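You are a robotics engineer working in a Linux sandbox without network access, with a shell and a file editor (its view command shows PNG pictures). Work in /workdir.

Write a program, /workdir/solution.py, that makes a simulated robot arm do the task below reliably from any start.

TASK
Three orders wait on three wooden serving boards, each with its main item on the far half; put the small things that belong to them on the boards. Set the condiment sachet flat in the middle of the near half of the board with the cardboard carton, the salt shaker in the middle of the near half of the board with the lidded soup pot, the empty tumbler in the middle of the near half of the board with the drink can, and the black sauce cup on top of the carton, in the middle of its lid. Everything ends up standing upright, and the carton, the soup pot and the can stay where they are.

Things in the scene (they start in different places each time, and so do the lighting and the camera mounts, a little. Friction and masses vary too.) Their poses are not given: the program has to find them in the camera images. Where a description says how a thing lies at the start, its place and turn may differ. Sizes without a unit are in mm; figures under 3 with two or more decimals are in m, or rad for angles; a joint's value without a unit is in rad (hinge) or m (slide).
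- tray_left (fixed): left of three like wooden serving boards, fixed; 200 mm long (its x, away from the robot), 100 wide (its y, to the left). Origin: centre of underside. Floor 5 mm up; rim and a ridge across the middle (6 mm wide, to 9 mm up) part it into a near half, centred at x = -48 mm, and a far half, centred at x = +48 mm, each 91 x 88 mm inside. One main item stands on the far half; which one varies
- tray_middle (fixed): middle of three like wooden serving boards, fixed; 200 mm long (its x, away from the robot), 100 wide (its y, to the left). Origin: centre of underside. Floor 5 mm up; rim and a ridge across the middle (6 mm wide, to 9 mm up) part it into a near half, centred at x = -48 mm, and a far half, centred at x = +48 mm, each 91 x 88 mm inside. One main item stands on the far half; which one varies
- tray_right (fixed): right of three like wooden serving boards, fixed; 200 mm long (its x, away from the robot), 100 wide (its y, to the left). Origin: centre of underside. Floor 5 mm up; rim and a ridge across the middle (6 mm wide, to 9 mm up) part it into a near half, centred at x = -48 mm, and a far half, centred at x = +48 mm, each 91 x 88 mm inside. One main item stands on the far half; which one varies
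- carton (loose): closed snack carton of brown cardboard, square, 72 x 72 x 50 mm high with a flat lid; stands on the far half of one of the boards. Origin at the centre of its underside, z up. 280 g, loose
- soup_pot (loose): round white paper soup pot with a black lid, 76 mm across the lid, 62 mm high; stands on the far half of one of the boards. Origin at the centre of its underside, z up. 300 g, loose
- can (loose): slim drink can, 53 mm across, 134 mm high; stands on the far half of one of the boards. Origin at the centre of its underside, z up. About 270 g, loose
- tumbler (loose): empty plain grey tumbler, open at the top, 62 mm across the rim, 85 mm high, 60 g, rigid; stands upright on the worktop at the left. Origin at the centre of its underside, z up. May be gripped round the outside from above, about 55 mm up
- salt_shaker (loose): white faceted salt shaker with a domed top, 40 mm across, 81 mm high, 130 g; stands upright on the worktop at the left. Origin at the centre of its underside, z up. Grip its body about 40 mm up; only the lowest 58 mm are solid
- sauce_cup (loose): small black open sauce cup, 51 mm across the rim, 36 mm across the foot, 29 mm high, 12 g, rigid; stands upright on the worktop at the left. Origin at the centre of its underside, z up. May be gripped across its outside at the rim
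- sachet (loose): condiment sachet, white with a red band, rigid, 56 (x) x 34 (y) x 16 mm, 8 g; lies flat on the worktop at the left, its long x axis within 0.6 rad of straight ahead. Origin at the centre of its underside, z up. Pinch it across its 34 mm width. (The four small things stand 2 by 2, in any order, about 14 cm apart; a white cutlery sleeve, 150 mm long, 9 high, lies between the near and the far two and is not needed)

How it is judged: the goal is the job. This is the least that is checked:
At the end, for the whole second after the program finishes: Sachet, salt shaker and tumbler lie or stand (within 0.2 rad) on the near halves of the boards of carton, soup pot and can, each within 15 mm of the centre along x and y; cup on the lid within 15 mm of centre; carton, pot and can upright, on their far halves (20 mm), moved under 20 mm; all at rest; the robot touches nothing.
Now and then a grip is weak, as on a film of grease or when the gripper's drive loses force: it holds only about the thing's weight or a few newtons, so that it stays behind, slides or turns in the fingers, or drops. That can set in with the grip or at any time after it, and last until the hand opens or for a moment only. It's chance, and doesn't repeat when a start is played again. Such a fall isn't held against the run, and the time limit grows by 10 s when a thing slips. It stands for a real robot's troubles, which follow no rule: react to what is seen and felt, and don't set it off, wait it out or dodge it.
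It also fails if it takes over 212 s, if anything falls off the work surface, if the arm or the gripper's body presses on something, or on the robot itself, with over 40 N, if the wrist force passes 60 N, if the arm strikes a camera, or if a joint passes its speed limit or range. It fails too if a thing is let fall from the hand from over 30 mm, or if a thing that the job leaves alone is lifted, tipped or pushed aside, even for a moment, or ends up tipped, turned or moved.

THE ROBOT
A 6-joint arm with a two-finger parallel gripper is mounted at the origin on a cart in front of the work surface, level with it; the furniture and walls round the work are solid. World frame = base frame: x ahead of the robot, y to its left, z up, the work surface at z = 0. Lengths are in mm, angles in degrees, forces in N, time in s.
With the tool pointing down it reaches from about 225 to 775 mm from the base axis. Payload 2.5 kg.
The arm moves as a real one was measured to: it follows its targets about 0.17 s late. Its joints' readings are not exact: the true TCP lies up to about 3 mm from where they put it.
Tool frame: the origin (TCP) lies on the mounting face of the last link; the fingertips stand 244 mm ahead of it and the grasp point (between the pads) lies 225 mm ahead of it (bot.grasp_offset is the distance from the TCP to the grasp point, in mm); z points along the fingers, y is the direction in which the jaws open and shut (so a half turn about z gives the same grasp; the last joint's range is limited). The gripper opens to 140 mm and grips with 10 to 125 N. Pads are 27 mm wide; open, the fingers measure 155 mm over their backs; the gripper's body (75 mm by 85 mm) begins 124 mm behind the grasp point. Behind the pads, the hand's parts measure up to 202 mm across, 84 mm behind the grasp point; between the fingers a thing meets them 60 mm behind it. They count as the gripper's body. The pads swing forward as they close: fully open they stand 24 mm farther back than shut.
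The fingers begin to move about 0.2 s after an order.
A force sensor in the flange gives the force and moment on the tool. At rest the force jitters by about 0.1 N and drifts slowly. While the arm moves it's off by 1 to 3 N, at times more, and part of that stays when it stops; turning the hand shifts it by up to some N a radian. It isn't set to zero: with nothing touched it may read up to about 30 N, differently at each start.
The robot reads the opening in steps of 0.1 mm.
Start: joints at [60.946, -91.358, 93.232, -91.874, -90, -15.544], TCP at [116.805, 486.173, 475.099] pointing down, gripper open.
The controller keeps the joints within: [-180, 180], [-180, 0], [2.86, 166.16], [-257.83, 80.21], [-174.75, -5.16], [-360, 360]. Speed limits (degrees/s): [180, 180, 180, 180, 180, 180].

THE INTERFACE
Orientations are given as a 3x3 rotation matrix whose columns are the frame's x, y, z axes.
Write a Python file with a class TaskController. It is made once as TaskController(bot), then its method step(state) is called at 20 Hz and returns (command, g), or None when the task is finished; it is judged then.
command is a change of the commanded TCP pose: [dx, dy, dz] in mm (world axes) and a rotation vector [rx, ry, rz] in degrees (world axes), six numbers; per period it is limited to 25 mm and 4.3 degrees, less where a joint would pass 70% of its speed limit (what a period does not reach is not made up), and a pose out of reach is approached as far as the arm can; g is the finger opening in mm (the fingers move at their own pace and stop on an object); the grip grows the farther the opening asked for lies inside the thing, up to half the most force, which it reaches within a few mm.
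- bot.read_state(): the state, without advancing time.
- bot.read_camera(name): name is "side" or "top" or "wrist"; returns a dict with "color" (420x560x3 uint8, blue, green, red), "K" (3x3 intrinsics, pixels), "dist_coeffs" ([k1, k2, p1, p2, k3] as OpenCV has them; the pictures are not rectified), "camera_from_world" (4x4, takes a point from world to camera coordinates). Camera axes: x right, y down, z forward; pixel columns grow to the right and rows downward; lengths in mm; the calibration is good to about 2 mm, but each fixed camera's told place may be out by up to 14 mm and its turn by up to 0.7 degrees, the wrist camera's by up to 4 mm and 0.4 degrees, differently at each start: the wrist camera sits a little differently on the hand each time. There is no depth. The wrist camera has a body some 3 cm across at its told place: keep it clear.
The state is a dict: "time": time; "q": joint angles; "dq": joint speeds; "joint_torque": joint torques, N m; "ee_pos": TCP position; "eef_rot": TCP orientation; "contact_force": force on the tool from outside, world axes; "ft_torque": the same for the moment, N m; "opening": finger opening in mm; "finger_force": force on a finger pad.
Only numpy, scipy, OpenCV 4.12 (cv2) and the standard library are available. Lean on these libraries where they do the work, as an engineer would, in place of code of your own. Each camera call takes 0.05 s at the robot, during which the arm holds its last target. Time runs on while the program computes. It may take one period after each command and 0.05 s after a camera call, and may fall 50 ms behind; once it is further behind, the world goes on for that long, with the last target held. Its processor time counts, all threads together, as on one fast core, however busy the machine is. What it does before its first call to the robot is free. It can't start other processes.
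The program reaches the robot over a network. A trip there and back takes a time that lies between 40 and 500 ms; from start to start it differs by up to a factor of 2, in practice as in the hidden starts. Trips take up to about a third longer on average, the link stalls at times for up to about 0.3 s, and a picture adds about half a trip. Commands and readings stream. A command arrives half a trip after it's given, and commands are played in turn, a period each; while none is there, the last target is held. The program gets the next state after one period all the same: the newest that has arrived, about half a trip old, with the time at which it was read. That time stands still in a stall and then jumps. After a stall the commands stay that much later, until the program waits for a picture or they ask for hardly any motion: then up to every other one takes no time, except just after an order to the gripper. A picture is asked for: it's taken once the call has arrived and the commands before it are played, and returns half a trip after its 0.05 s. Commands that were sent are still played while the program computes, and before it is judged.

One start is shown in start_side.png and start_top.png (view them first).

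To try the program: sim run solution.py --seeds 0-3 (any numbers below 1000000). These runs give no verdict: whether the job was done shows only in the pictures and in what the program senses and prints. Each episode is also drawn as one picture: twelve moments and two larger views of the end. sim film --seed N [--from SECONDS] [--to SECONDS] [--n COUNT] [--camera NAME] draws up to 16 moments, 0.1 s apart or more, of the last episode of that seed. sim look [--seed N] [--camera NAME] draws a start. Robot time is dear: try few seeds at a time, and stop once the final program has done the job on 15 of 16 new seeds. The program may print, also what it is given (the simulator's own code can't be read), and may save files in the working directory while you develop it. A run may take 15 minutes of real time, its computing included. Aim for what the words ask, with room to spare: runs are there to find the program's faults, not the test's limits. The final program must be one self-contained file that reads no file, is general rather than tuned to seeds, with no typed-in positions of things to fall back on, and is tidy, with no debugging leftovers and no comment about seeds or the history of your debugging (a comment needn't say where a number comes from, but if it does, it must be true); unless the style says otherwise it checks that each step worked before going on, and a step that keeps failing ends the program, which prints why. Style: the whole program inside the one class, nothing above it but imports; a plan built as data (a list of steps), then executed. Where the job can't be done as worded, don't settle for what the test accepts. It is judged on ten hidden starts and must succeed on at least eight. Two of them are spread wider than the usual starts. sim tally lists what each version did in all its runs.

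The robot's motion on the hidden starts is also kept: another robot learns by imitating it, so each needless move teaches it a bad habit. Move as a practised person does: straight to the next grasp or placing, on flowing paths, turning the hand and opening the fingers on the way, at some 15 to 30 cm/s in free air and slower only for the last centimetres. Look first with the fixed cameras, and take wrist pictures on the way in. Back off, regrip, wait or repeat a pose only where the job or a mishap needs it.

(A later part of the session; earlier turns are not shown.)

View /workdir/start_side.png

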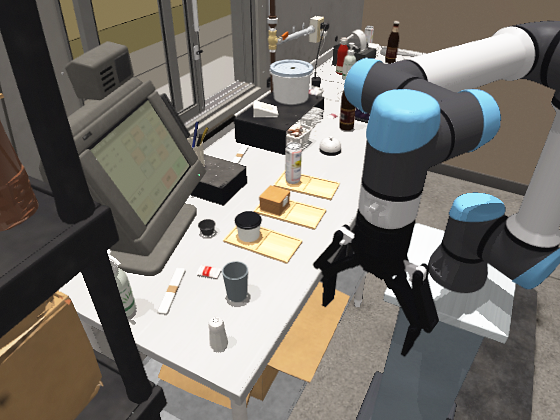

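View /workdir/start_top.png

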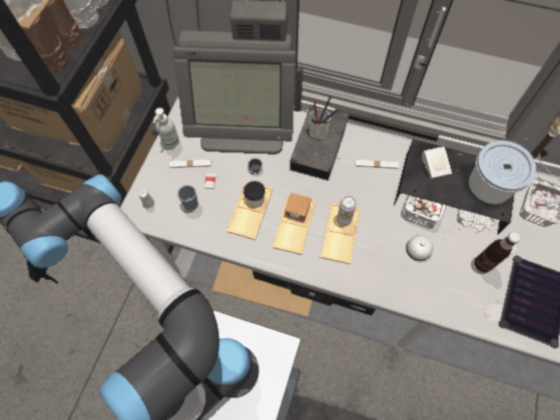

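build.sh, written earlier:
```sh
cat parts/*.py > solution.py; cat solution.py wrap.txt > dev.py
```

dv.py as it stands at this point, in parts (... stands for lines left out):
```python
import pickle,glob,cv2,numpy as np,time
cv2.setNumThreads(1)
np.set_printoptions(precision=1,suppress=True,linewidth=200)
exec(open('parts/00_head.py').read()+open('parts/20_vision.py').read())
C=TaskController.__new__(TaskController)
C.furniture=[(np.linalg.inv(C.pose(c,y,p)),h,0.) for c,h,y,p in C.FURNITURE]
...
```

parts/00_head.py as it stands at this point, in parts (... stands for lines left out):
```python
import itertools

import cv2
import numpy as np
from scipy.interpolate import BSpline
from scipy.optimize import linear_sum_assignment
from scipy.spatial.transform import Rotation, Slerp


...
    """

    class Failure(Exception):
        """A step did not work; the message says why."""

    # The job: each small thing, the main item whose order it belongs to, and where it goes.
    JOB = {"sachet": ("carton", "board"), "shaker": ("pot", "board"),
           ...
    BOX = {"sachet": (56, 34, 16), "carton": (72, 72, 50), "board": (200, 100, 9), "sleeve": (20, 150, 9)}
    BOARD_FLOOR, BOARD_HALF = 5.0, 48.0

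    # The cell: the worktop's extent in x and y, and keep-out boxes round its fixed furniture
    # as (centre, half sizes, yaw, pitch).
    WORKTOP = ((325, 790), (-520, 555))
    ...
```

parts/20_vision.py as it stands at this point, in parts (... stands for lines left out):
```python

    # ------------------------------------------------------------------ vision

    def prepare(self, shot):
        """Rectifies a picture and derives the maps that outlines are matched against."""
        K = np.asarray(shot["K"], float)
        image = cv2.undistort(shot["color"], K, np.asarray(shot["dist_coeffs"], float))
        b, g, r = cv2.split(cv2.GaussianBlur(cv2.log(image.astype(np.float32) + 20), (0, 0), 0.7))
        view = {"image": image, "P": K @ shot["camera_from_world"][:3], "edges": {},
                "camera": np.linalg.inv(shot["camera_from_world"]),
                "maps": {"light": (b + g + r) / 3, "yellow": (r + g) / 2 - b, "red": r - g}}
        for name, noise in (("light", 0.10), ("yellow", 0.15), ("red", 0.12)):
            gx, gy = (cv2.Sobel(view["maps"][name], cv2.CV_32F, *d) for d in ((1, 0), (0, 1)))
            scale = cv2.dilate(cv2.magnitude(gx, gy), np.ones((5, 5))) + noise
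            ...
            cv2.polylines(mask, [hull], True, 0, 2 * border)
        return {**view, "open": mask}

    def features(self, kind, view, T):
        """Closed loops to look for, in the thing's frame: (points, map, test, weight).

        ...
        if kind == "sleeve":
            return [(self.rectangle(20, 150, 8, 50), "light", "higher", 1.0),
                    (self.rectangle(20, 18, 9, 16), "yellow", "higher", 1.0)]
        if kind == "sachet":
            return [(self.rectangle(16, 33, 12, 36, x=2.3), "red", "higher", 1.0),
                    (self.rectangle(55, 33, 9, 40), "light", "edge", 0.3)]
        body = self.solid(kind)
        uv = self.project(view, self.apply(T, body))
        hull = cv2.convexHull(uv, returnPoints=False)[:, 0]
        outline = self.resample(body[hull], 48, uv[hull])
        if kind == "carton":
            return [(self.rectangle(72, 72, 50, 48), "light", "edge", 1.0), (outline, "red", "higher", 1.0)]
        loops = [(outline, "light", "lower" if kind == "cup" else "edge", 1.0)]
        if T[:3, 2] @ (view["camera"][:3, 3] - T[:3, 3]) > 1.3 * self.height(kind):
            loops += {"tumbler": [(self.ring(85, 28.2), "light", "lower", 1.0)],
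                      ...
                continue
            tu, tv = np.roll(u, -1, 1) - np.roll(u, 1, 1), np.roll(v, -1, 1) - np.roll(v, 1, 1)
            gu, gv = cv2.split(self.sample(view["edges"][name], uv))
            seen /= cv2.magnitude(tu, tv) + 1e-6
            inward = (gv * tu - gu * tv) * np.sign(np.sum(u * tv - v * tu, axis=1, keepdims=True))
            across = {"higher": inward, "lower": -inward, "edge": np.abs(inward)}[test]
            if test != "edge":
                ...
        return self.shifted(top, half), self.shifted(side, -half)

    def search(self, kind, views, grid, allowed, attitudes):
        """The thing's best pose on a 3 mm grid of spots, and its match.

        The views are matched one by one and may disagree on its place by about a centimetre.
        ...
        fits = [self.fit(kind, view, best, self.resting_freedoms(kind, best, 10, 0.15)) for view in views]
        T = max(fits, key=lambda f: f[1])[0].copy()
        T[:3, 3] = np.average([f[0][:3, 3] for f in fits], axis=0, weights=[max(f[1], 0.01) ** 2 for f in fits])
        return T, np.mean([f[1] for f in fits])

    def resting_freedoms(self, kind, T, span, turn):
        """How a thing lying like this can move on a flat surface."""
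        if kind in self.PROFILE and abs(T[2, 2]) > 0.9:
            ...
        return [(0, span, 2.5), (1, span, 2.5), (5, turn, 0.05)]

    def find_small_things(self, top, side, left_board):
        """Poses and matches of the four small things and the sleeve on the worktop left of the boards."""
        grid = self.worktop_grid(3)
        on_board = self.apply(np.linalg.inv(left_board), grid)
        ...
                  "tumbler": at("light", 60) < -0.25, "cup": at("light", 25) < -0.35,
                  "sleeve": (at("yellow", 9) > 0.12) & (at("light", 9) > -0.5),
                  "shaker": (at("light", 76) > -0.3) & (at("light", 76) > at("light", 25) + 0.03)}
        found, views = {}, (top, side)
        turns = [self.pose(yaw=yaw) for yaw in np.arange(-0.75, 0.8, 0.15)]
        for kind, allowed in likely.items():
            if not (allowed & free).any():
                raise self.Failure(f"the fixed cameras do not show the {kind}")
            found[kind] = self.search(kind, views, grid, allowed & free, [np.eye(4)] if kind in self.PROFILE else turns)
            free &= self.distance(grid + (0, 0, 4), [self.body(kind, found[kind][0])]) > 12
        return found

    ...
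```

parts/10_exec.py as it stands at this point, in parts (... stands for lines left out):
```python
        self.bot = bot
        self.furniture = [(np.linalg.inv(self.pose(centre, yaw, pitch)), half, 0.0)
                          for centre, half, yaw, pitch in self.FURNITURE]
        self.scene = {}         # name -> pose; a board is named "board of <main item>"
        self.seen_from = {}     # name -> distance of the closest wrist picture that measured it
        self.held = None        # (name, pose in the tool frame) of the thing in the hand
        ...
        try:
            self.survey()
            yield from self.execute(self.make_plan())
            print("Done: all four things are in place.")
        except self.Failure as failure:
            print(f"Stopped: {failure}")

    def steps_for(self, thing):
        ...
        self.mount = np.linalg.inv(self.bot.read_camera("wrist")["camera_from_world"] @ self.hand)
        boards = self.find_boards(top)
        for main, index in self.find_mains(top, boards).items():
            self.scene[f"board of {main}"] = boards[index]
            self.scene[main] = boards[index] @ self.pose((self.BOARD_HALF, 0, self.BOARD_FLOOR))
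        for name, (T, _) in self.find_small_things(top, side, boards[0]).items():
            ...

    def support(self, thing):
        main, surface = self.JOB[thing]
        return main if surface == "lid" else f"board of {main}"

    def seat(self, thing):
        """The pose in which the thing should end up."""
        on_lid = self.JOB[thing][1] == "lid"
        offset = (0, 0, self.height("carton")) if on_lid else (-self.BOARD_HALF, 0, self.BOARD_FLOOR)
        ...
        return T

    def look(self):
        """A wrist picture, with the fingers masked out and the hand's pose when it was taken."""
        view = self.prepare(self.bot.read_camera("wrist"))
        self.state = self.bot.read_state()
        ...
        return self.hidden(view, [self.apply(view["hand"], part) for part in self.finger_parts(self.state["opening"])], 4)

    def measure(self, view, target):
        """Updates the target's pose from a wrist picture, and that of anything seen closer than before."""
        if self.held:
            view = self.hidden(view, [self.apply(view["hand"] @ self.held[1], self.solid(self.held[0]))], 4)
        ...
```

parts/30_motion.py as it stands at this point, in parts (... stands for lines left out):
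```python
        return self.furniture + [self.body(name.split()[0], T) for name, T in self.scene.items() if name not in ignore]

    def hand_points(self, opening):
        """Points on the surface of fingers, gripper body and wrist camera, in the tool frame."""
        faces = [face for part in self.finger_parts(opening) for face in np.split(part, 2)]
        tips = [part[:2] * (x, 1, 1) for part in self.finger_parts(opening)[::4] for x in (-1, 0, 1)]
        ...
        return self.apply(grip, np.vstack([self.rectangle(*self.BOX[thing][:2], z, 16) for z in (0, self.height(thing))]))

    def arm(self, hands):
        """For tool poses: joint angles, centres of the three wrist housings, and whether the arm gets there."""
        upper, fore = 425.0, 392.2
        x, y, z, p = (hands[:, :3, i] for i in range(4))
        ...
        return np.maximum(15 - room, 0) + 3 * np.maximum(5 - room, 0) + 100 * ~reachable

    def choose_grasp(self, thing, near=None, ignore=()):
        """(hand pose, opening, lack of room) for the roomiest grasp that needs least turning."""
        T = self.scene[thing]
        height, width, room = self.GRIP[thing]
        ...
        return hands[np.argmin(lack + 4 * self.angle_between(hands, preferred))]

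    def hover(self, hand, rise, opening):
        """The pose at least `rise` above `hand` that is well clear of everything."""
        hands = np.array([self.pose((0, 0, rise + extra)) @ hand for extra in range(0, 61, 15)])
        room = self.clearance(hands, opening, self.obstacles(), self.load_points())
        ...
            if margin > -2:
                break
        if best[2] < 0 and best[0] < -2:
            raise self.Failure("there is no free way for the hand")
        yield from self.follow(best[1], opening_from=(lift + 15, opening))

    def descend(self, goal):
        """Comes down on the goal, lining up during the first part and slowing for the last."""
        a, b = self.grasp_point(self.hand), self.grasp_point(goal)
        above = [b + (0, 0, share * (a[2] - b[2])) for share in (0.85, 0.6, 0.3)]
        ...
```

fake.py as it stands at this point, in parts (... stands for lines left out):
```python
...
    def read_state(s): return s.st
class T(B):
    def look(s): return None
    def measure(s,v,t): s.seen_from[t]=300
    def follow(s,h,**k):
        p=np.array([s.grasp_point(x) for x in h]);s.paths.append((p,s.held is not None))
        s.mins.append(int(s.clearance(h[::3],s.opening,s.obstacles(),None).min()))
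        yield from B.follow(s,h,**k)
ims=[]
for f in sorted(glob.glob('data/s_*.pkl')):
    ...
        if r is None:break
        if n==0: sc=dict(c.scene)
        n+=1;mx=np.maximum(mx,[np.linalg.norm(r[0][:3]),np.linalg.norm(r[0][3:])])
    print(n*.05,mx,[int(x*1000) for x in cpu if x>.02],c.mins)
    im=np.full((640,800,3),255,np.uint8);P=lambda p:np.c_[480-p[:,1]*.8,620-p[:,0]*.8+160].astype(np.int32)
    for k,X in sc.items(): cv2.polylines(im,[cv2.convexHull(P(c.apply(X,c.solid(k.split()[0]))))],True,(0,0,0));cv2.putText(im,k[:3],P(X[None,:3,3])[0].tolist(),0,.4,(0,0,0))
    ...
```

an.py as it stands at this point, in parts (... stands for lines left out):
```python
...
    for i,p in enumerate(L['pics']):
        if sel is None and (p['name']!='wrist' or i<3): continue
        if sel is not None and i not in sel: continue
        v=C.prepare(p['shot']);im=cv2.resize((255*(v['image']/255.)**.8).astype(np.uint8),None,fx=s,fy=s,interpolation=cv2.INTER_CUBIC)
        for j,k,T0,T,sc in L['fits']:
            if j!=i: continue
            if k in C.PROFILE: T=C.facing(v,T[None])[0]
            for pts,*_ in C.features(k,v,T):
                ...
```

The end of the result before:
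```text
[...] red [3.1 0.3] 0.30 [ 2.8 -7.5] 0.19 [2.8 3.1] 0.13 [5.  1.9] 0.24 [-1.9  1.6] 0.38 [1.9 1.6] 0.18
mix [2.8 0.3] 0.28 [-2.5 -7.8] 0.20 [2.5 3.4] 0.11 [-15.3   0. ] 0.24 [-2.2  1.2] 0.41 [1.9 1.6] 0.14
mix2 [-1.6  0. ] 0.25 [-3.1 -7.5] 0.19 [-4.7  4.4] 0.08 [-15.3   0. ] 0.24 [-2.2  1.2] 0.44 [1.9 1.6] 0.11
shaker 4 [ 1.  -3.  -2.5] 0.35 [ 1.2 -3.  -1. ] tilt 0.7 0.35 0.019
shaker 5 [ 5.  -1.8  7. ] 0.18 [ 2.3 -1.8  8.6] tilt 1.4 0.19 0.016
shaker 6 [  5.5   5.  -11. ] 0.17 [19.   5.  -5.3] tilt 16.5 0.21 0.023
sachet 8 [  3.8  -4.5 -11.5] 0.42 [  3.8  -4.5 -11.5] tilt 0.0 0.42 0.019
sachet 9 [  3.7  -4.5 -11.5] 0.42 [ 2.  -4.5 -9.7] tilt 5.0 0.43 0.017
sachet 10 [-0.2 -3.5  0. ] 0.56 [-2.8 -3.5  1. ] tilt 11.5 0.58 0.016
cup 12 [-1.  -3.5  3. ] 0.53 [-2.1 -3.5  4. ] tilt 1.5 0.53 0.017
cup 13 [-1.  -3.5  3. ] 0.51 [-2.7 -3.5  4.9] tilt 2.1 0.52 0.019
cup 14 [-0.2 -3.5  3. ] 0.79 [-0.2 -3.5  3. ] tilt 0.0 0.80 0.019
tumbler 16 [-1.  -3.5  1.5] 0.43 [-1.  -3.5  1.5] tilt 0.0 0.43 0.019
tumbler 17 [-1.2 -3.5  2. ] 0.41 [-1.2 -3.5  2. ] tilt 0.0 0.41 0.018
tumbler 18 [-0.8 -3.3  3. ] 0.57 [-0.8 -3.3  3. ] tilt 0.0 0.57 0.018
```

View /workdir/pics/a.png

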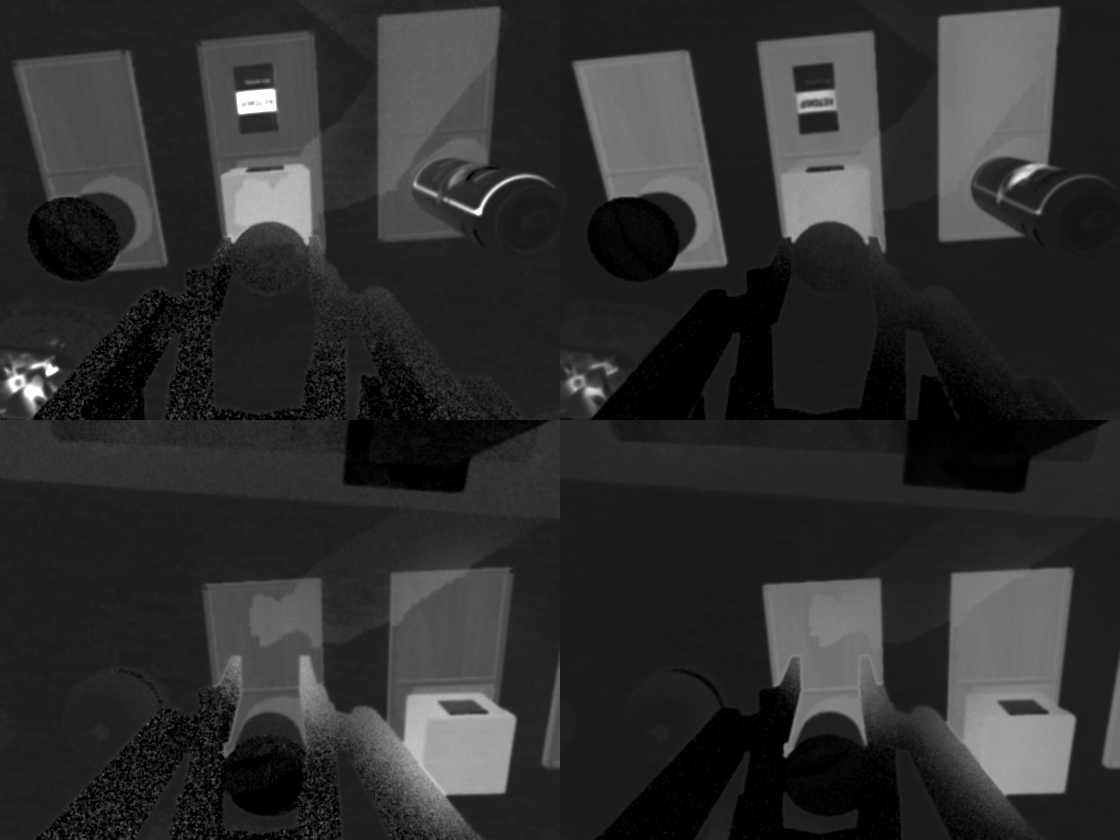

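```bash
cd /workdir; python3 - <<'E'
s=open('parts/00_head.py').read()
a=s.index('    # The cell:')
s=s[:a]+'''    # The cell: the worktop's extent in x and y, and keep-out boxes round its fixed furnishings
    # as (centre, half sizes, yaw, pitch). They only serve to keep the arm clear.
    WORKTOP = ((325, 790), (-560, 560))
    FURNITURE = [((797, 263, 247), (35, 188, 160), 0.26, 0.48),     # till screen
                 ((836, 263, 12), (120, 140, 12), 0.26, 0.0),       # till foot
                 ((680, 507, 95), (42, 35, 95), 0.0, 0.0),          # soap bottle
                 ((807, -21, 38), (110, 71, 38), 0.0, 0.0),         # pen stand
                 ((814, -528, 50), (135, 200, 50), 0.0, 0.0),       # hotplate
                 ((680, -428, 30), (45, 66, 30), 0.0, 0.0),         # basket
                 ((489, -467, 28), (40, 40, 28), 0.0, 0.0),         # bell
                 ((562, -644, 120), (35, 35, 120), 0.0, 0.0),       # bottle
                 ((800, 790, 500), (330, 200, 500), 0.0, 0.0)]      # shelves

    # Grips: height of the grasp point on the thing, width between the pads, room left on each side.
    GRIP = {"sachet": (23, 34, 9), "shaker": (40, 37, 13), "tumbler": (55, 62, 11), "cup": (30, 50, 11)}
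    GRIP_FORCE = 18.0           # N; ample for these weights, yet a thing yields before the wrist is strained
    GRIP_STIFFNESS = 15.0       # N of grip per mm that the asked opening lies inside the thing
    BUMP_FORCE = 22.0           # N of change in the wrist force that count as running into something
    RELEASE_GAP = 1.5           # height above its seat at which a thing is let go
    PLACE_TOLERANCE = 9.0       # a thing farther than this from its place is put right
    CLEARANCE = 20.0            # kept from everything in free air
    MIN_MATCH = 0.27            # below this an outline does not count as seen
    MAX_FAILURES = 5            # per thing

    REACH = 775.0
    PERIOD = 0.05
    SPEED, ACCELERATION, TURN_RATE, JOINT_RATE = 270.0, 750.0, 1.3, 1.9
'''
s=s.replace('import itertools\n','import itertools\nfrom collections import Counter\n').replace('from scipy.spatial.transform import Rotation, Slerp','from scipy.spatial.transform import Rotation, Slerp')
s=s.replace('''        """A step did not work; the message says why."""
''','''        """A step did not work: why, and which thing is concerned if not the step's own."""

        def __init__(self, reason, thing=None):
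            super().__init__(reason)
            self.thing = thing
''')
open('parts/00_head.py','w').write(s)

s=open('parts/20_vision.py').read()
s=s.replace('("red", 0.12)','("red", 0.25)')
s=s.replace('''        if kind == "sachet":
            return [(self.rectangle(16, 33, 12, 36, x=2.3), "red", "higher", 1.0),
                    (self.rectangle(55, 33, 9, 40), "light", "edge", 0.3)]
        body = self.solid(kind)
        uv = self.project(view, self.apply(T, body))
        hull = cv2.convexHull(uv, returnPoints=False)[:, 0]
        outline = self.resample(body[hull], 48, uv[hull])
        if kind == "carton":
            return [(self.rectangle(72, 72, 50, 48), "light", "edge", 1.0), (outline, "red", "higher", 1.0)]
''','''        if kind == "sachet":
            return [(self.rectangle(16, 33, 13, 36, x=2.3), "red", "higher", 1.0),
                    (self.rectangle(55, 33, 9, 40), "light", "edge", 0.3)]
        if kind == "fingers":
            pads = self.finger_parts(self.state["opening"])[::4]
            return [(self.outline(view, T, pad), "light", "lower", 1.0) for pad in pads]
        outline = self.outline(view, T, self.solid(kind))
        if kind == "carton":
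            return [(outline * (0.98, 0.98, 1), "red", "higher", 1.0), (self.rectangle(71, 71, 50, 48), "light", "edge", 0.2)]
''')
s=s.replace('''    def features(self''','''    def outline(self, view, T, body):
        """Points of a convex body, in its own frame, that make its silhouette when it stands at T."""
        uv = self.project(view, self.apply(T, body))
        hull = cv2.convexHull(uv, returnPoints=False)[:, 0]
        return self.resample(body[hull], 48, uv[hull])

    def features(self''')
s=s.replace('''            seen /= cv2.magnitude(tu, tv) + 1e-6
''','''            seen /= (cv2.magnitude(tu, tv) + 1e-6) * np.maximum(seen.mean(axis=1, keepdims=True), 0.6)
''')
s=s.replace('''    def prepare(self, shot):
        """Rectifies a picture and derives the maps that outlines are matched against."""
        K = np.asarray(shot["K"], float)
        image = cv2.undistort(shot["color"], K, np.asarray(shot["dist_coeffs"], float))
''','''    def prepare(self, shot):
        """Rectifies a picture and derives the maps that outlines are matched against."""
        K = np.asarray(shot["K"], float)
        image = cv2.undistort(shot["color"], K, np.asarray(shot["dist_coeffs"], float))
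''')
s=s.replace('''    def resting_freedoms(''','''    def search_fallen(self, kind, view, spots):
        """The best pose and match of a thing that may stand or lie any way on one of these spots."""
        coarse = {**view, "edges": {name: 1.6 * cv2.GaussianBlur(edges, (0, 0), 1.3) for name, edges in view["edges"].items()}}
        spots = spots + (0, 0, 1) * self.surface_height(spots)[:, None]
        candidates = []
        for attitude in self.resting_attitudes(kind):
            poses = np.tile(attitude, (len(spots), 1, 1))
            poses[:, :3, 3] += spots - attitude[:3, 2] * (1, 1, 0) * self.height(kind) / 2
            tiles = (spots[:, :2] // 120) @ (100, 1)
            for tile in np.unique(tiles):
                scores = self.match(kind, coarse, poses[tiles == tile])
                candidates.append((scores.max(), poses[tiles == tile][np.argmax(scores)]))
        candidates.sort(key=lambda candidate: -candidate[0])
        return max((self.fit(kind, view, T, self.resting_freedoms(kind, T, 5, 0.2)) for _, T in candidates[:12]),
                   key=lambda fit: fit[1])

    def resting_attitudes(self, kind):
        """Poses at the origin in which the thing can come to rest on a flat surface."""
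        yaws = np.radians(np.arange(0, 360, 15))
        if kind not in self.PROFILE:
            return [self.pose(yaw=yaw) for yaw in yaws]
        (_, foot), (z, radius) = self.PROFILE[kind][:2]
        taper = 0.0 if kind == "shaker" else np.arctan2(radius - foot, z)
        lying = [self.pose((0, 0, foot * np.cos(taper)), yaw, np.pi / 2 - taper) for yaw in yaws]
        inverted = [] if kind == "shaker" else [self.pose((0, 0, z), 0, np.pi)]
        return [np.eye(4)] + lying + inverted

    def resting_freedoms(''')
open('parts/20_vision.py','w').write(s)
E
cat > parts/10_exec.py <<'E'

    # ------------------------------------------------------------------ plan and execution

    def __init__(self, bot):
        cv2.setNumThreads(1)
        self.bot = bot
        self.furniture = [(np.linalg.inv(self.pose(centre, yaw, pitch)), half, 0.0)
                          for centre, half, yaw, pitch in self.FURNITURE]
        self.scene = {}             # name -> pose; a board is named "board of <main item>"
        self.seen_from = {}         # name -> distance of the wrist picture that measured it
        self.held = None            # (name, pose in the tool frame) of the thing in the hand
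        self.grip_picture = None    # (pose in the tool frame, match) as seen when it was gripped
        self.hand = None            # commanded tool pose
        self.opening = None         # commanded opening
        self.mount = None           # the wrist camera's pose in the tool frame, as told
        self.mount_error = 0.0      # how far it sees things displaced along the jaws' axis
        self.state = None
        self.program = self.run()

    def step(self, state):
        self.state = state
        return next(self.program, None)

    def run(self):
        self.hand, self.opening = self.measured_hand(), self.state["opening"]
        try:
            self.survey()
            yield from self.execute(self.make_plan())
            print("Done: all four things are in place.")
        except self.Failure as failure:
            print(f"Stopped: {failure}")

    @staticmethod
    def steps_for(thing):
        return [(action, thing) for action in ("approach", "grasp", "carry", "set_down")]

    def make_plan(self):
        """The list of (action, thing) steps: the farthest board first, but a hemmed-in thing after its neighbours."""
        plan, left, gone = [], list(self.JOB), []
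        while left:
            thing = min(left, key=lambda t: 40 * self.choose_grasp(t, ignore=gone)[2] + self.seat(t)[1, 3])
            plan += self.steps_for(thing)
            left.remove(thing)
            gone.append(thing)
        return plan + [("inspect", None)]

    def execute(self, plan):
        """Runs the steps. After one fails, the steps that put it right go to the front of the plan."""
        failures = Counter()
        while plan:
            action, thing = plan.pop(0)
            if action not in ("find", "inspect") and self.in_place(thing):
                continue
            try:
                yield from getattr(self, action)(thing)
            except self.Failure as failure:
                thing = failure.thing or thing
                failures[thing] += 1
                print(f"{action} ({thing}) failed: {failure}")
                if thing is None or failures[thing] >= self.MAX_FAILURES:
                    raise self.Failure(f"{action} ({thing}) keeps failing: {failure}")
                again = self.steps_for(thing)[2:] if self.held else [("find", thing)] + self.steps_for(thing)
                plan = again + [step for step in plan if step[1] not in (thing, None)] + [("inspect", None)]

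    # ------------------------------------------------------------------ steps

    def survey(self):
        """Finds everything, to a centimetre or two, with the fixed cameras; checks the wrist camera on the fingers."""
        top, side, wrist = (self.prepare(self.bot.read_camera(name)) for name in ("top", "side", "wrist"))
        self.mount = np.linalg.inv(self.hand) @ wrist["camera"]
        fingers, score = self.fit("fingers", wrist, self.hand, [(0, 8, 1), (1, 8, 1)], self.hand)
        if score > 0.15:
            self.mount_error = (np.linalg.inv(self.hand) @ fingers)[1, 3]
        top, side = self.aligned(top, side)
        boards = self.find_boards(top)
        for main, index in self.find_mains(top, boards).items():
            self.scene[f"board of {main}"] = boards[index]
            self.scene[main] = boards[index] @ self.pose((self.BOARD_HALF, 0, self.BOARD_FLOOR))
        self.scene.update(self.find_small_things(top, side, boards[0]))

    def approach(self, thing):
        """Brings the opened hand over the thing and measures the thing from there."""
        grasp, opening, _ = self.choose_grasp(thing)
        top = self.apply(self.scene[thing], self.solid(thing))[:, 2].max()
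        rise = max(top + 80, 110) - self.grasp_point(grasp)[2]
        yield from self.travel(self.hover(grasp, rise, opening), opening)
        if not self.measure(self.look(), thing):
            raise self.Failure("the wrist camera does not show it where it was expected")

    def grasp(self, thing):
        """Comes down round the thing, closes, and checks the grip by feel and by sight."""
        grasp, self.opening, _ = self.choose_grasp(thing, near=self.hand)
        if self.clearance(grasp[None], self.opening, self.obstacles([thing], boards=False))[0] < -3:
            raise self.Failure("there is no room for the fingers")
        yield from self.descend(grasp)
        width = self.GRIP[thing][1]
        self.opening = width - 2.5
        yield from self.hold(8)
        view = self.look()
        while self.state["finger_force"] < 10 and self.opening > width - 9:
            if not (yield from self.fingers_settle()):
                break
            if self.state["finger_force"] < 10:
                self.opening -= 2.5
        if self.state["finger_force"] < 10:
            raise self.Failure(f"the grip is only {self.state['finger_force']:.1f} N")
        if self.state["opening"] > width + 8:
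            raise self.Failure("the fingers stopped too far apart")
        self.opening += max(self.state["finger_force"] - self.GRIP_FORCE, 0) / self.GRIP_STIFFNESS
        # Closing has centred the thing between the pads and squared it up with them.
        grip = np.linalg.inv(self.hand) @ self.scene.pop(thing)
        axis = grip[:3, 2] * (1, 0, 1)
        across = np.array([0, np.copysign(1, grip[1, 1]), 0])
        grip[:3, :3] = np.c_[np.cross(across, axis), across * np.linalg.norm(axis), axis] / np.linalg.norm(axis)
        grip[1, 3] = 0
        self.held = thing, grip
        self.grip_picture = self.fit_in_hand(view, grip, 4, 0)

    def carry(self, thing):
        """Takes the thing to just above its place, and measures the place and the grip from there."""
        yield from self.travel(self.hover(self.choose_release(thing), 40, self.opening), self.opening)
        view = self.look()
        self.check_grip(view)
        support = self.support(thing)
        if not self.measure(view, support) and support not in self.seen_from:
            raise self.Failure(f"the wrist camera does not show the {support}")

    def set_down(self, thing):
        """Lowers the thing, lets go, and checks that it stands in its place."""
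        yield from self.descend(self.choose_release(thing, near=self.hand))
        self.scene[thing] = self.pose((0, 0, -self.RELEASE_GAP)) @ self.hand @ self.held[1]
        self.held = None
        self.opening = self.open_width(thing)
        yield from self.hold(7)
        view = self.look()
        if self.state["opening"] < self.opening - 2:
            yield from self.fingers_settle()
            view = self.look()
        if not (self.refit(view, thing, 10) and self.in_place(thing)):
            raise self.Failure("it does not stand in its place after letting go")

    def inspect(self, _):
        """Lifts the hand clear and checks everything that it can see from there."""
        yield from self.travel(self.hover(self.hand, 110, self.opening), self.opening)
        view = self.look()
        for thing in self.JOB:
            unseen = self.in_view(view, thing) and not self.refit(view, thing, 6)
            if unseen or not self.in_place(thing):
                raise self.Failure("it is no longer in its place", thing)

    def find(self, thing):
        """Looks for a thing that is not as it should be: near where it last was, then along the worktop."""
        last = self.scene[thing][:3, 3].copy()
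        if self.opening < self.open_width(thing):
            self.opening = self.open_width(thing)
            yield from self.hold(6)
        grid = self.worktop_grid(4).reshape(-1, 3)
        grid = grid[self.distance(grid + (0, 0, 10), self.furniture) > 5]
        stations = sorted(((520, y, 0) for y in (-280, 0, 280)), key=lambda p: abs(p[1] - last[1]))
        for spot in [last] + stations:
            yield from self.travel(self.lookout(spot), 110)
            view = self.look()
            for other in self.JOB:
                if other != thing and self.in_view(view, other):
                    self.refit(view, other, 25)
            others = [self.apply(T, self.solid(name)) for name, T in self.scene.items()
                      if name not in (thing, "carton") and not name.startswith("board")]
            view = self.hidden(view, others, 2)
            visible = self.sample(view["open"], self.project(view, grid[None] + (0, 0, 20)))[0] > 0.5
            close = np.linalg.norm(grid[:, :2] - spot[:2], axis=1) < 100
            best, best_score = None, 0.0
            for spots in (grid[visible & close], grid[visible & ~close]):
                if len(spots) and best_score < self.SURE_MATCH:
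                    T, score = self.search_fallen(thing, view, spots)
                    if score > best_score:
                        best, best_score = T, score
            if best_score > self.FOUND_MATCH:
                self.scene[thing] = best
                self.seen_from[thing] = np.inf
                if self.tilt_of(best) > 2.5:
                    raise self.Failure("it stands upside down")
                return
        raise self.Failure("it is nowhere to be seen")

    SURE_MATCH, FOUND_MATCH = 0.42, 0.33

    # ------------------------------------------------------------------ what is where

    def support(self, thing):
        main, surface = self.JOB[thing]
        return main if surface == "lid" else f"board of {main}"

    def seat(self, thing):
        """The pose in which the thing should end up."""
        on_lid = self.JOB[thing][1] == "lid"
        offset = (0, 0, self.height("carton")) if on_lid else (-self.BOARD_HALF, 0, self.BOARD_FLOOR)
        return self.scene[self.support(thing)] @ self.pose(offset)

    def in_place(self, thing):
        if thing not in self.scene:
            return False
        off = np.linalg.inv(self.seat(thing)) @ self.scene[thing]
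        askew = thing not in self.PROFILE and abs(off[0, 1]) > 0.35
        return np.abs(off[:3, 3]).max() < self.PLACE_TOLERANCE and self.tilt_of(off) < 0.1 and not askew

    def surface_height(self, points):
        """Height of what a thing would rest on at these points: worktop, board or the carton's lid."""
        heights = np.zeros(len(points))
        for name, T in self.scene.items():
            if name.startswith("board") or name == "carton":
                inside = (np.abs(self.apply(np.linalg.inv(T), points)[:, :2]) < np.array(self.BOX[name.split()[0]][:2]) / 2).all(axis=1)
                heights = np.maximum(heights, inside * (self.BOARD_FLOOR + (name == "carton") * self.height("carton")))
        return heights

    def open_width(self, thing):
        return self.GRIP[thing][1] + 2 * self.GRIP[thing][2]

    def measured_hand(self):
        T = self.pose(self.state["ee_pos"])
        T[:3, :3] = self.state["eef_rot"]
        return T

    def look(self):
        """A wrist picture, with the fingers masked out and the hand's pose when it was taken."""
        view = self.prepare(self.bot.read_camera("wrist"))
        self.state = self.bot.read_state()
        hand = view["camera"] @ np.linalg.inv(self.mount)
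        view = {**self.shifted(view, -self.mount_error * hand[:3, 1]), "hand": hand}
        return self.hidden(view, [self.apply(hand, part) for part in self.finger_parts(self.state["opening"])], 3)

    def in_view(self, view, name):
        """Whether most of this thing shows in the picture, past the fingers and any taller thing."""
        taller = [self.apply(T, self.solid(other)) for other, T in self.scene.items()
                  if other in self.PROFILE and self.height(other) > self.height(name.split()[0]) > 10]
        points = self.project(view, self.apply(self.scene[name], self.solid(name.split()[0])))
        return self.sample(self.hidden(view, taller, 1)["open"], points[None]).mean() > 0.7

    def measure(self, view, target):
        """Updates the target's pose from a wrist picture, and that of anything seen closer than before."""
        if self.held:
            view = self.hidden(view, [self.apply(view["hand"] @ self.held[1], self.solid(self.held[0]))], 3)
        first, before = not self.seen_from, self.scene[target][:3, 3].copy()
        if not self.refit(view, target, 30 if target not in self.seen_from else 15 if target in self.JOB else 7):
            return False
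        if first:
            # The fixed cameras' error is much the same for everything that they found.
            for name in self.scene.keys() - {target}:
                self.scene[name] = self.pose(self.scene[target][:3, 3] - before) @ self.scene[name]
        for name, T in list(self.scene.items()):
            closer = np.linalg.norm(T[:3, 3] - view["camera"][:3, 3]) < 0.9 * self.seen_from.get(name, np.inf)
            if closer and self.in_view(view, name):
                self.refit(view, name, 7 if name in self.seen_from else 20)
        return True

    def refit(self, view, name, span):
        """Fits a thing near its known pose; keeps the result and says so if the picture does show it."""
        kind, T = name.split()[0], self.scene[name]
        T, score = self.fit(kind, view, T, self.resting_freedoms(kind, T, span, 0.05 if kind == "board" else 0.2))
        if score < self.MIN_MATCH:
            return False
        self.scene[name] = T
        self.seen_from[name] = np.linalg.norm(T[:3, 3] - view["camera"][:3, 3])
        return True

    def fit_in_hand(self, view, grip, slide, turn):
        """(pose in the tool frame, match) of the held thing, allowing for sliding and turning between the pads."""
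        thing, pads = self.held[0], view["hand"] @ self.pose((0, 0, self.bot.grasp_offset))
        freedoms = [(0, min(slide, 10), 2), (2, slide if thing in self.PROFILE else 0, 4 if thing in self.PROFILE else 1e-3)]
        starts = [pads @ self.pose(pitch=pitch) @ np.linalg.inv(pads) @ view["hand"] @ grip
                  for pitch in np.linspace(-turn, turn, 1 + 2 * round(turn / 0.3))]
        T, score = max((self.fit(thing, view, T, freedoms + [(4, 0.16, 0.08)] * (turn > 0), pads) for T in starts),
                       key=lambda fit: fit[1])
        return np.linalg.inv(view["hand"]) @ T, score

    def check_grip(self, view):
        """Compares the held thing with how it sat when gripped, and allows for any sliding or turning."""
        (thing, grip), (before, before_score) = self.held, self.grip_picture
        self.check_held()
        now, score = self.fit_in_hand(view, before, 4, 0)
        if score > 0.75 * before_score and np.linalg.norm(now[:3, 3] - before[:3, 3]) < 2.5:
            return
        moved, moved_score = self.fit_in_hand(view, before, 36, 0.9)
        if moved_score > max(score + 0.03, self.MIN_MATCH):
            now, score = moved, moved_score
        if score > self.MIN_MATCH:
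            self.held, self.grip_picture = (thing, now @ np.linalg.inv(before) @ grip), (now, score)
        elif self.state["finger_force"] < 3:
            self.lose()

    def check_held(self):
        """The fingers only reach the opening asked for, without force, when nothing is between them."""
        if self.held and self.state["finger_force"] < 1 and self.state["opening"] < self.opening + 0.25:
            self.lose()

    def lose(self):
        thing, grip = self.held
        spot = (self.measured_hand() @ grip)[:3, 3] * (1, 1, 0)
        self.scene[thing] = self.pose(spot + (0, 0, self.surface_height(spot[None])[0]))
        self.held = None
        raise self.Failure("it slipped out of the fingers")
E
cat > parts/30_motion.py <<'E'

    def obstacles(self, ignore=(), boards=True):
        return self.furniture + [self.body(name.split()[0], T) for name, T in self.scene.items()
                                 if name not in ignore and (boards or not name.startswith("board"))]

    def hand_points(self, opening):
        """Points on the surface of fingers, gripper body and wrist camera, in the tool frame."""
        parts = self.finger_parts(opening)
        return np.vstack([self.resample(face, 8) for part in parts for face in np.split(part, 2)]
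                         + [pad[:2] * (x, 1, 1) for pad in parts[::4] for x in (-1, 0, 1)]
                         + [self.rectangle(75, 85, z, 12) for z in (0, 50, 101)]
                         + [self.ring(z, 18, 6) + self.mount[:3, 3] for z in (-15, 15)])

    def load_points(self):
        """Points on the surface of the held thing, in the tool frame."""
        if self.held is None:
            return np.empty((0, 3))
        thing, grip = self.held
        if thing in self.PROFILE:
            return self.apply(grip, self.solid(thing, 12))
        return self.apply(grip, np.vstack([self.rectangle(*self.BOX[thing][:2], z, 16) for z in (0, self.height(thing))]))

    def clearance(self, hands, opening, obstacles, in_flight=False):
        """For each hand pose, its least distance to an obstacle; in flight the load and the worktop count too."""
        points = self.hand_points(opening)
        points = self.apply(hands, np.vstack([points, self.load_points()]) if in_flight else points)
        room = np.minimum(self.distance(points, obstacles).min(axis=1),
                          self.distance(self.arm(hands)[1], obstacles).min(axis=1) - 60)
        return np.minimum(room, points[..., 2].min(axis=1)) if in_flight else room

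    def arm(self, hands):
        """For tool poses: joint angles, centres of the three wrist housings, and whether the arm gets there."""
        upper, fore = 425.0, 392.2
        x, y, z, p = (hands[:, :3, i] for i in range(4))
        wrist3 = p - 99.6 * z
        q1 = np.arctan2(wrist3[:, 1], wrist3[:, 0]) - np.arcsin(np.clip(133.3 / np.hypot(*wrist3[:, :2].T), -1, 1))
        out = np.stack([np.cos(q1), np.sin(q1), 0 * q1], axis=1)
        left = np.cross((0, 0, 1), out)
        link = np.cross(z, left)
        link /= np.linalg.norm(link, axis=1, keepdims=True)
        wrist2 = wrist3 - 99.7 * link
        a, b = np.vecdot(wrist2, out), wrist2[:, 2] - 162.5
        bend = (a ** 2 + b ** 2 - upper ** 2 - fore ** 2) / (2 * upper * fore)
        q3 = np.arccos(np.clip(bend, -1, 1))
        q2 = -np.arctan2(b, a) - np.arctan2(fore * np.sin(q3), upper + fore * np.cos(q3))
        q4 = -np.pi / 2 - np.arctan2(link[:, 2], np.vecdot(link, out)) - q2 - q3
        q5 = -np.arccos(np.vecdot(z, left))
        q6 = np.arctan2(-np.vecdot(y, link), np.vecdot(x, link))
        reachable = (bend < 0.96) & (q3 < 2.6) & (a > 150) & (np.abs(q5 + np.pi / 2) < 1.15) & (q4 > -3.6) & (q4 < -0.3)
        housings = np.stack([wrist3, wrist2, wrist2 - 133.3 * left], axis=1)
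        return np.stack([q1, q2, q3, q4, q5, q6], axis=1), housings, reachable

    # ------------------------------------------------------------------ choosing hand poses

    def hand_at(self, point, yaw, lean):
        """The hand with its grasp point here, its camera side towards `yaw`, leaning to that side."""
        return self.pose(point, yaw, lean) @ np.diag([1.0, -1, -1, 1]) @ self.pose((0, 0, -self.bot.grasp_offset))

    def grasp_point(self, hand):
        return hand[..., :3, 3] + self.bot.grasp_offset * hand[..., :3, 2]

    @staticmethod
    def attitude(hands):
        """Yaw, lean and roll; the yaw is taken in the one turn that keeps the last joint within its range."""
        angles = Rotation.from_matrix(hands[..., :3, :3] * (1, -1, -1)).as_euler("ZYX")
        angles[..., 0] = (angles[..., 0] + 1.3) % (2 * np.pi) - 1.3
        return angles

    def effort(self, hands, opening, obstacles, preferred):
        """For each hand pose: how much room it and the way down to it lack, and that plus its turn from `preferred`."""
        column = np.concatenate([self.pose((0, 0, z)) @ hands for z in (0, 35, 80)])
        room = self.clearance(column, opening, obstacles).reshape(3, -1).min(axis=0)
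        reachable = self.arm(column)[2].reshape(3, -1).all(axis=0)
        lack = np.maximum(15 - room, 0) + 3 * np.maximum(5 - room, 0) + 100 * ~reachable
        return lack, lack + 4 * np.linalg.norm(self.attitude(hands) - self.attitude(preferred), axis=1)

    def choose_grasp(self, thing, near=None, ignore=()):
        """(hand pose, opening, lack of room) for the roomiest grasp that needs least turning."""
        T, wide, narrow = self.scene[thing], self.open_width(thing), self.GRIP[thing][1] + 13
        point = T[:3, 3] + self.GRIP[thing][0] * T[:3, 2]
        square = self.yaw_of(self.seat(thing)) + np.pi
        lying = self.tilt_of(T) > 0.8
        # Options are (yaws, lean, opening, extra height, price), cheapest first.
        if lying:
            # The hand leans towards the thing's top, so that it need not lie flat once the thing is upright.
            along = np.arctan2(T[1, 2], T[0, 2])
            options = [([along + np.pi * flip], lean * (-1) ** flip, opening, 0, price + 3 * (opening == narrow))
                       for lean, price in ((0.75, 0), (0.5, 3), (0.25, 8)) for flip in (0, 1) for opening in (wide, narrow)]
        else:
            yaws = square + np.radians(np.arange(-80, 81, 10)) if thing in self.PROFILE else self.yaw_of(T) + np.array([np.pi, 0])
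            options = [(yaws, 0, wide, 0, 0), (yaws, 0, narrow, 0, 3), (yaws, 0.25, wide, 0, 4), (yaws, -0.25, wide, 0, 4),
                       (yaws, 0.45, narrow, 0, 9), (yaws, -0.45, narrow, 0, 9), (yaws, 0, narrow, 7, 12)]
        preferred = self.hand_at(point, square, 0) if near is None else near
        obstacles, best = self.obstacles([thing, *ignore]), None
        floor = self.surface_height(point[None])[0]
        for yaws, lean, opening, extra, price in options:
            if best and best[0] < price:
                continue
            tip = self.apply(self.hand_at(point, 0, lean), self.hand_points(self.GRIP[thing][1]))[:, 2].min()
            hands = np.array([self.hand_at(point + (0, 0, max(floor + 4 - tip, 0) + extra), yaw, lean) for yaw in yaws])
            lack, cost = self.effort(hands, opening, obstacles, preferred)
            i = np.argmin(cost)
            if lying:
                cost += self.releases(thing, np.linalg.inv(hands[i]) @ T, hands[i])[1].min()
            if best is None or cost[i] + price < best[0]:
                best = cost[i] + price, hands[i], opening, lack[i]
        return best[1:]

    def releases(self, thing, grip, near=None):
        """Hand poses that have the thing, so gripped, upright just above its seat, and the effort of each."""
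        seat = self.pose((0, 0, self.RELEASE_GAP)) @ self.seat(thing)
        spins = np.radians(np.arange(-180, 180, 10) if thing in self.PROFILE else [0, 180])
        hands = np.array([seat @ self.pose(yaw=spin) for spin in spins]) @ np.linalg.inv(grip)
        preferred = self.hand_at(seat[:3, 3], self.yaw_of(seat) + np.pi, 0) if near is None else near
        obstacles = self.obstacles([thing, self.support(thing)], boards=False)
        return hands, self.effort(hands, self.open_width(thing), obstacles, preferred)[1]

    def choose_release(self, thing, near=None):
        hands, cost = self.releases(thing, self.held[1], near)
        return hands[np.argmin(cost)]

    def hover(self, hand, rise, opening):
        """The pose at least `rise` above `hand` that is well clear of everything."""
        hands = np.array([self.pose((0, 0, rise + extra)) @ hand for extra in range(0, 61, 15)])
        room = self.clearance(hands, opening, self.obstacles(), in_flight=True)
        return hands[np.argmax(np.minimum(room, self.free_air()) - 100 * ~self.arm(hands)[2])]

    def lookout(self, spot):
        """A pose from which the wrist camera overlooks the surroundings of this spot."""
        hands = np.array([self.hand_at((spot[0] + ahead, spot[1] * inward, 200), np.pi, 0)
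                          for ahead in (40, 0, -40, -80, -120) for inward in (1, 0.8)])
        room = self.clearance(hands, 110, self.obstacles())
        return hands[np.argmax(np.minimum(room, 30) - 100 * ~self.arm(hands)[2])]

    def free_air(self):
        """The clearance to keep; more while only the fixed cameras have seen the scene."""
        return self.CLEARANCE if self.seen_from else 2 * self.CLEARANCE

    # ------------------------------------------------------------------ moving

    def path_through(self, controls, goal, turn_from=0.0, n=120):
        """Hand poses along a spline of the grasp point, turning to the goal's attitude on the way."""
        knots = np.r_[0, 0, 0, np.linspace(0, 1, len(controls) - 2), 1, 1, 1]
        points = BSpline(knots, np.array(controls), 3)(np.linspace(0, 1, n))
        along = np.r_[0, np.cumsum(np.linalg.norm(np.diff(points, axis=0), axis=1))]
        share = np.clip((along - turn_from) / max(along[-1] - turn_from, 1e-6), 0, 1)[:, None]
        first, last = self.attitude(self.hand), self.attitude(goal)
        angles = first + (last - first) * (share + share ** 2 * (3 - 2 * share)) / 2
        hands = np.tile(np.eye(4), (n, 1, 1))
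        hands[:, :3, :3] = Rotation.from_euler("ZYX", angles).as_matrix() * (1, -1, -1)
        hands[:, :3, 3] = points - self.bot.grasp_offset * hands[:, :3, 2]
        return hands, along

    def arches(self, a, b, lift):
        """Spline control points from a, first straight up by `lift`, to b: higher and wider ways, shortest first."""
        up, across = np.array([0, 0, 1.0]), (b - a) * (1, 1, 0)
        span = np.linalg.norm(across) + 1e-6
        if span < 5 and b[2] > a[2]:
            return [np.linspace(a, b, 4)]
        corner, sideways = across * min(0.3, 80 / span), np.cross(up, across) / span
        routes = []
        for extra, bulge in itertools.product(range(0, 201, 20), (0, -60, 60, -120, 120) if span > 150 else (0,)):
            if lift:
                rise = max(lift + 25, min(b[2] - a[2], max(60, b[2] - a[2] - 60))) + extra
                over_a, over_b = a + rise * up, b + max(a[2] + rise - b[2], 0) * up
            else:
                over_a, over_b = a + extra * up, b + (extra + np.clip(0.4 * (a[2] - b[2]), 0, 40)) * up
            slope = 0.3 * (over_b[2] - over_a[2]) * up
            routes.append([a, a + lift / 2 * up, a + lift * up, over_a, over_a + corner + slope + bulge * sideways,
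                           over_b - corner + bulge * sideways, over_b, b])
        return sorted(routes, key=lambda route: np.linalg.norm(np.diff(route, axis=0), axis=1).sum())

    def travel(self, goal, opening):
        """Moves to the goal on the shortest arch that keeps clear of everything, setting the fingers on the way."""
        a, b, obstacles = self.grasp_point(self.hand), self.grasp_point(goal), self.obstacles()
        if np.abs(goal - self.hand).max() < 1e-3:
            return
        rises = np.arange(0, 121, 10)
        column = np.array([self.pose((0, 0, rise)) @ self.hand for rise in rises])
        room = self.clearance(column, self.opening, obstacles, in_flight=True)
        lift = 10 if self.held else rises[np.argmax(room >= min(room.max(), 14))]
        best_margin = -np.inf
        for controls in self.arches(a, b, lift):
            hands, along = self.path_through(controls, goal, lift)
            probe = np.searchsorted(along, np.linspace(min(lift, along[-1]), along[-1], int(along[-1] / 20) + 3) - 1e-6)
            room = self.clearance(hands[probe], max(opening, self.opening), obstacles, in_flight=True)
            # Near either end, no more room is asked for than that end allows.
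            wanted = np.minimum(room[0] + 0.2 * (along[probe] - lift), room[-1] + 0.2 * (along[-1] - along[probe]))
            margin = (room - np.minimum(wanted, self.free_air())).min()
            joints, _, reachable = self.arm(hands)
            last_joint = np.radians(self.state["q"][5]) + np.unwrap(joints[:, 5]) - joints[0, 5]
            if not reachable.all() or np.abs(last_joint).max() > 6.2:
                margin -= 100
            if self.held and self.grasp_point(hands)[:, 0].min() < min(a[0], b[0], self.WORKTOP[0][0] + 70) - 5:
                margin -= 10    # a load is kept well over the worktop
            if margin > best_margin:
                best_margin, best = margin, hands
            if margin > -2:
                break
        if best_margin < -15:
            raise self.Failure("there is no free way for the hand")
        yield from self.follow(best, opening, opening_after=lift + 15)

    def descend(self, goal):
        """Comes down on the goal, lining up during the first part and slowing for the last."""
        a, b = self.grasp_point(self.hand), self.grasp_point(goal)
        above = [b + (0, 0, share * (a[2] - b[2])) for share in (0.85, 0.6, 0.3)]
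        yield from self.follow(self.path_through([a, *above, b], goal)[0], self.opening, gently=True)

    def timed(self, hands, gently):
        """One pose per period along a path, and the way covered, within the limits on speeds and acceleration."""
        moves = np.diff(self.grasp_point(hands), axis=0)
        rotations = Rotation.from_matrix(hands[:, :3, :3])
        joints = np.abs(np.diff(np.unwrap(self.arm(hands)[0], axis=0), axis=0)).max(axis=1)
        ds = 1e-6 + np.max([np.linalg.norm(moves, axis=1), np.linalg.norm(np.diff(hands[:, :3, 3], axis=0), axis=1),
                            (rotations[1:] * rotations[:-1].inv()).magnitude() * self.SPEED / self.TURN_RATE,
                            joints * self.SPEED / self.JOINT_RATE], axis=0)
        s = np.r_[0, np.cumsum(ds)]
        bending = np.linalg.norm(np.diff(moves / ds[:, None], axis=0), axis=1) / ((ds[1:] + ds[:-1]) / 2 + 0.05)
        cap = np.r_[0, np.minimum(self.SPEED, np.sqrt(1.5 * self.ACCELERATION / (bending + 1e-6))), 0]
        if gently:
            cap = np.minimum(cap, 25 + 4.5 * (s[-1] - s))
        speed = np.sqrt(np.min(cap ** 2 + 2 * self.ACCELERATION * np.abs(s[:, None] - s), axis=1))
        t = np.r_[0, np.cumsum(2 * ds / (speed[1:] + speed[:-1]))]
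        times = np.linspace(0, t[-1], int(t[-1] / self.PERIOD) + 2)[1:]
        poses = np.tile(np.eye(4), (len(times), 1, 1))
        poses[:, :3, :3] = Slerp(t, rotations)(times).as_matrix()
        poses[:, :3, 3] = np.stack([np.interp(times, t, c) for c in hands[:, :3, 3].T], axis=1)
        return poses, np.interp(times, t, s)

    def follow(self, hands, opening, opening_after=0.0, gently=False):
        """Streams a path, watching the wrist force and the grip."""
        poses, covered = self.timed(hands, gently)
        resting_force, last_move = self.state["contact_force"], np.zeros(3)
        for pose, way in zip(poses, covered):
            if np.linalg.norm(self.state["contact_force"] - resting_force) > self.BUMP_FORCE:
                yield from self.back_off()
                raise self.Failure("the hand ran into something")
            try:
                self.check_held()
            except self.Failure:
                for share in (0.8, 0.6, 0.4, 0.2):
                    yield self.command(self.pose(share * last_move) @ self.hand)
                raise
            if way >= min(opening_after, covered[-1]):
                self.opening = opening
            last_move = pose[:3, 3] - self.hand[:3, 3]
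            yield self.command(pose)

    def back_off(self):
        """Takes back what was commanded beyond a contact."""
        goal = self.pose((0, 0, 5)) @ self.measured_hand()
        hands, _ = self.path_through(np.linspace(self.grasp_point(self.hand), self.grasp_point(goal), 4), goal)
        for pose in self.timed(hands, gently=False)[0]:
            yield self.command(pose)
        yield from self.hold(12)

    def command(self, pose):
        turn = Rotation.from_matrix(pose[:3, :3] @ self.hand[:3, :3].T).as_rotvec(degrees=True)
        move, self.hand = pose[:3, 3] - self.hand[:3, 3], pose
        return np.r_[move, turn], self.opening

    def hold(self, periods):
        for _ in range(periods):
            yield np.zeros(6), self.opening

    def fingers_settle(self):
        """Waits until the fingers have reached their opening or press on something; False if neither happens."""
        for _ in range(30):
            closing = self.state["opening"] > self.opening
            if abs(self.state["opening"] - self.opening) < 0.45 or (closing and self.state["finger_force"] >= 10):
                return True
            yield from self.hold(1)
        return False
E
python3 - <<'E'
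s=open('/workdir/parts/20_vision.py').read()
s=s.replace('''found[kind] = self.search(kind, views, grid, allowed & free, [np.eye(4)] if kind in self.PROFILE else turns)
            free &= self.distance(grid + (0, 0, 4), [self.body(kind, found[kind][0])]) > 12''','''attitudes = [np.eye(4)] if kind in self.PROFILE else turns
            found[kind] = self.search(kind, (top, side), grid, allowed & free, attitudes)
            free &= self.distance(grid + (0, 0, 4), [self.body(kind, found[kind])]) > 12''').replace("found, views = {}, (top, side)","found = {}").replace("return T, np.mean([f[1] for f in fits])","return T").replace("on a 3 mm grid of spots, and its match.","on a 3 mm grid of spots.").replace("Poses and matches of the four","Poses of the four")
open('/workdir/parts/20_vision.py','w').write(s)
s=open('/workdir/wrap.txt').read().replace("'withdraw','inspect','recover'","'inspect','find'").replace("s.log['mount']=s.mount","s.log['mount']=s.mount; s.log['me']=s.mount_error")
open('/workdir/wrap.txt','w').write(s)
s=open('/workdir/fake.py').read()
s=s.replace("def measure(s,v,t): s.seen_from[t]=300","""def measure(s,v,t): s.seen_from[t]=300;return True
    def refit(s,*a): return True
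    def in_view(s,*a): return True
    def fit_in_hand(s,*a): return None
    def check_grip(s,*a): return None""").replace("def follow(s,h,**k)","def follow(s,h,*a,**k)").replace("B.follow(s,h,**k)","B.follow(s,h,*a,**k)").replace(",s.obstacles(),None)",",s.obstacles())")
s=s.replace("        if n==0:","        b.st=dict(b.st,opening=r[1],finger_force=20.,q=[0,0,0,0,0,-160 if n>40 else -15])\n        if n==0:").replace("print(n*.05,","print('%.1f'%c.mount_error,'%.1f'%(n*.05),")
open('/workdir/fake.py','w').write(s)
s=open('/workdir/an.py').read().replace("            if j!=i: continue","            if j!=i or k=='fingers': continue").replace("v=C.prepare(p['shot']);","v=C.prepare(p['shot']);v=C.shifted(v,-L.get('me',0)*p['hand'][:3,1]);").replace('sc>.22','sc>.27')
open('/workdir/an.py','w').write(s)
E
sh build.sh; OMP_NUM_THREADS=1 python3 fake.py
```

```text
Done: all four things are in place.
0.6 28.0 [13.5  3. ] [3069, 22, 114, 45, 31, 108, 22, 75, 35, 22, 40, 22] [53, 10, 30, 15, 10, 8, 42, 3, 3, 11, 19, 37, 10, 11, 27, 20, 11]
Done: all four things are in place.
-0.4 27.9 [13.5  3.5] [1020, 21, 48, 34, 21, 35, 46, 21, 34, 31, 29, 22] [105, 11, 42, 20, 11, 10, 42, 37, 10, 10, 19, 15, 10, 8, 36, 3, 3]
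Done: all four things are in place.
-3.1 31.9 [13.4  3.4] [806, 22, 90, 46, 157, 53, 21, 122, 60, 22, 34, 22] [97, 11, 28, 20, 11, 9, 31, 3, 3, 10, 50, 15, 10, 10, 36, 37, 10]
Done: all four things are in place.
-0.1 27.5 [13.4  3.3] [599, 22, 37, 36, 22, 48, 42, 30, 82, 311, 21] [53, 11, 26, 20, 11, 10, 42, 15, 10, 8, 20, 3, 3, 11, 13, 37, 10]
Done: all four things are in place.
-0.5 27.8 [13.5  3.7] [3257, 87, 30, 20, 31, 60, 165, 47, 20, 42] [29, 11, 29, 20, 11, 10, 21, 15, 10, 8, 33, 3, 3, 10, 18, 37, 10]
Done: all four things are in place.
0.3 31.2 [13.5  3.5] [2697, 23, 94, 42, 82, 52, 20, 61, 32, 20, 31, 20] [32, 10, 18, 15, 10, 9, 30, 3, 3, 10, 34, 37, 11, 11, 45, 20, 11]
Done: all four things are in place.
3.0 25.6 [13.4  2.7] [574, 20, 34, 34, 20, 32, 22, 41, 24, 31, 25, 21, 47, 24] [91, 11, 22, 20, 11, 11, 54, 37, 10, 10, 51, 15, 10, 8, 29, 3, 3]
Done: all four things are in place.
-3.9 27.9 [13.5  3.6] [882, 62, 27, 73, 31, 25, 33, 31, 32, 25] [100, 10, 30, 37, 10, 11, 47, 20, 11, 10, 51, 15, 10, 8, 35, 3, 3]
Done: all four things are in place.
-2.4 27.1 [13.4  3.6] [791, 25, 24, 29, 21, 26, 23, 23] [100, 10, 41, 37, 11, 11, 33, 20, 11, 8, 42, 3, 3, 10, 49, 15, 10]
Done: all four things are in place.
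0.7 28.4 [13.4  3.1] [484, 75, 38, 28, 23, 38, 39, 27, 23] [53, 10, 15, 37, 11, 8, 24, 2, 2, 10, 31, 15, 10, 11, 35, 20, 11]
Done: all four things are in place.
-3.1 30.2 [13.5  3.7] [658, 25, 148, 79, 24, 91, 25, 25, 27] [105, 10, 33, 15, 10, 8, 21, 3, 3, 10, 37, 37, 10, 11, 33, 20, 11]
Done: all four things are in place.
0.7 29.7 [13.5  3.7] [1454, 23, 37, 35, 21, 44, 36, 31, 42, 23, 31, 21, 25] [105, 11, 35, 20, 11, 10, 26, 15, 10, 8, 38, 3, 3, 10, 56, 37, 10]
```

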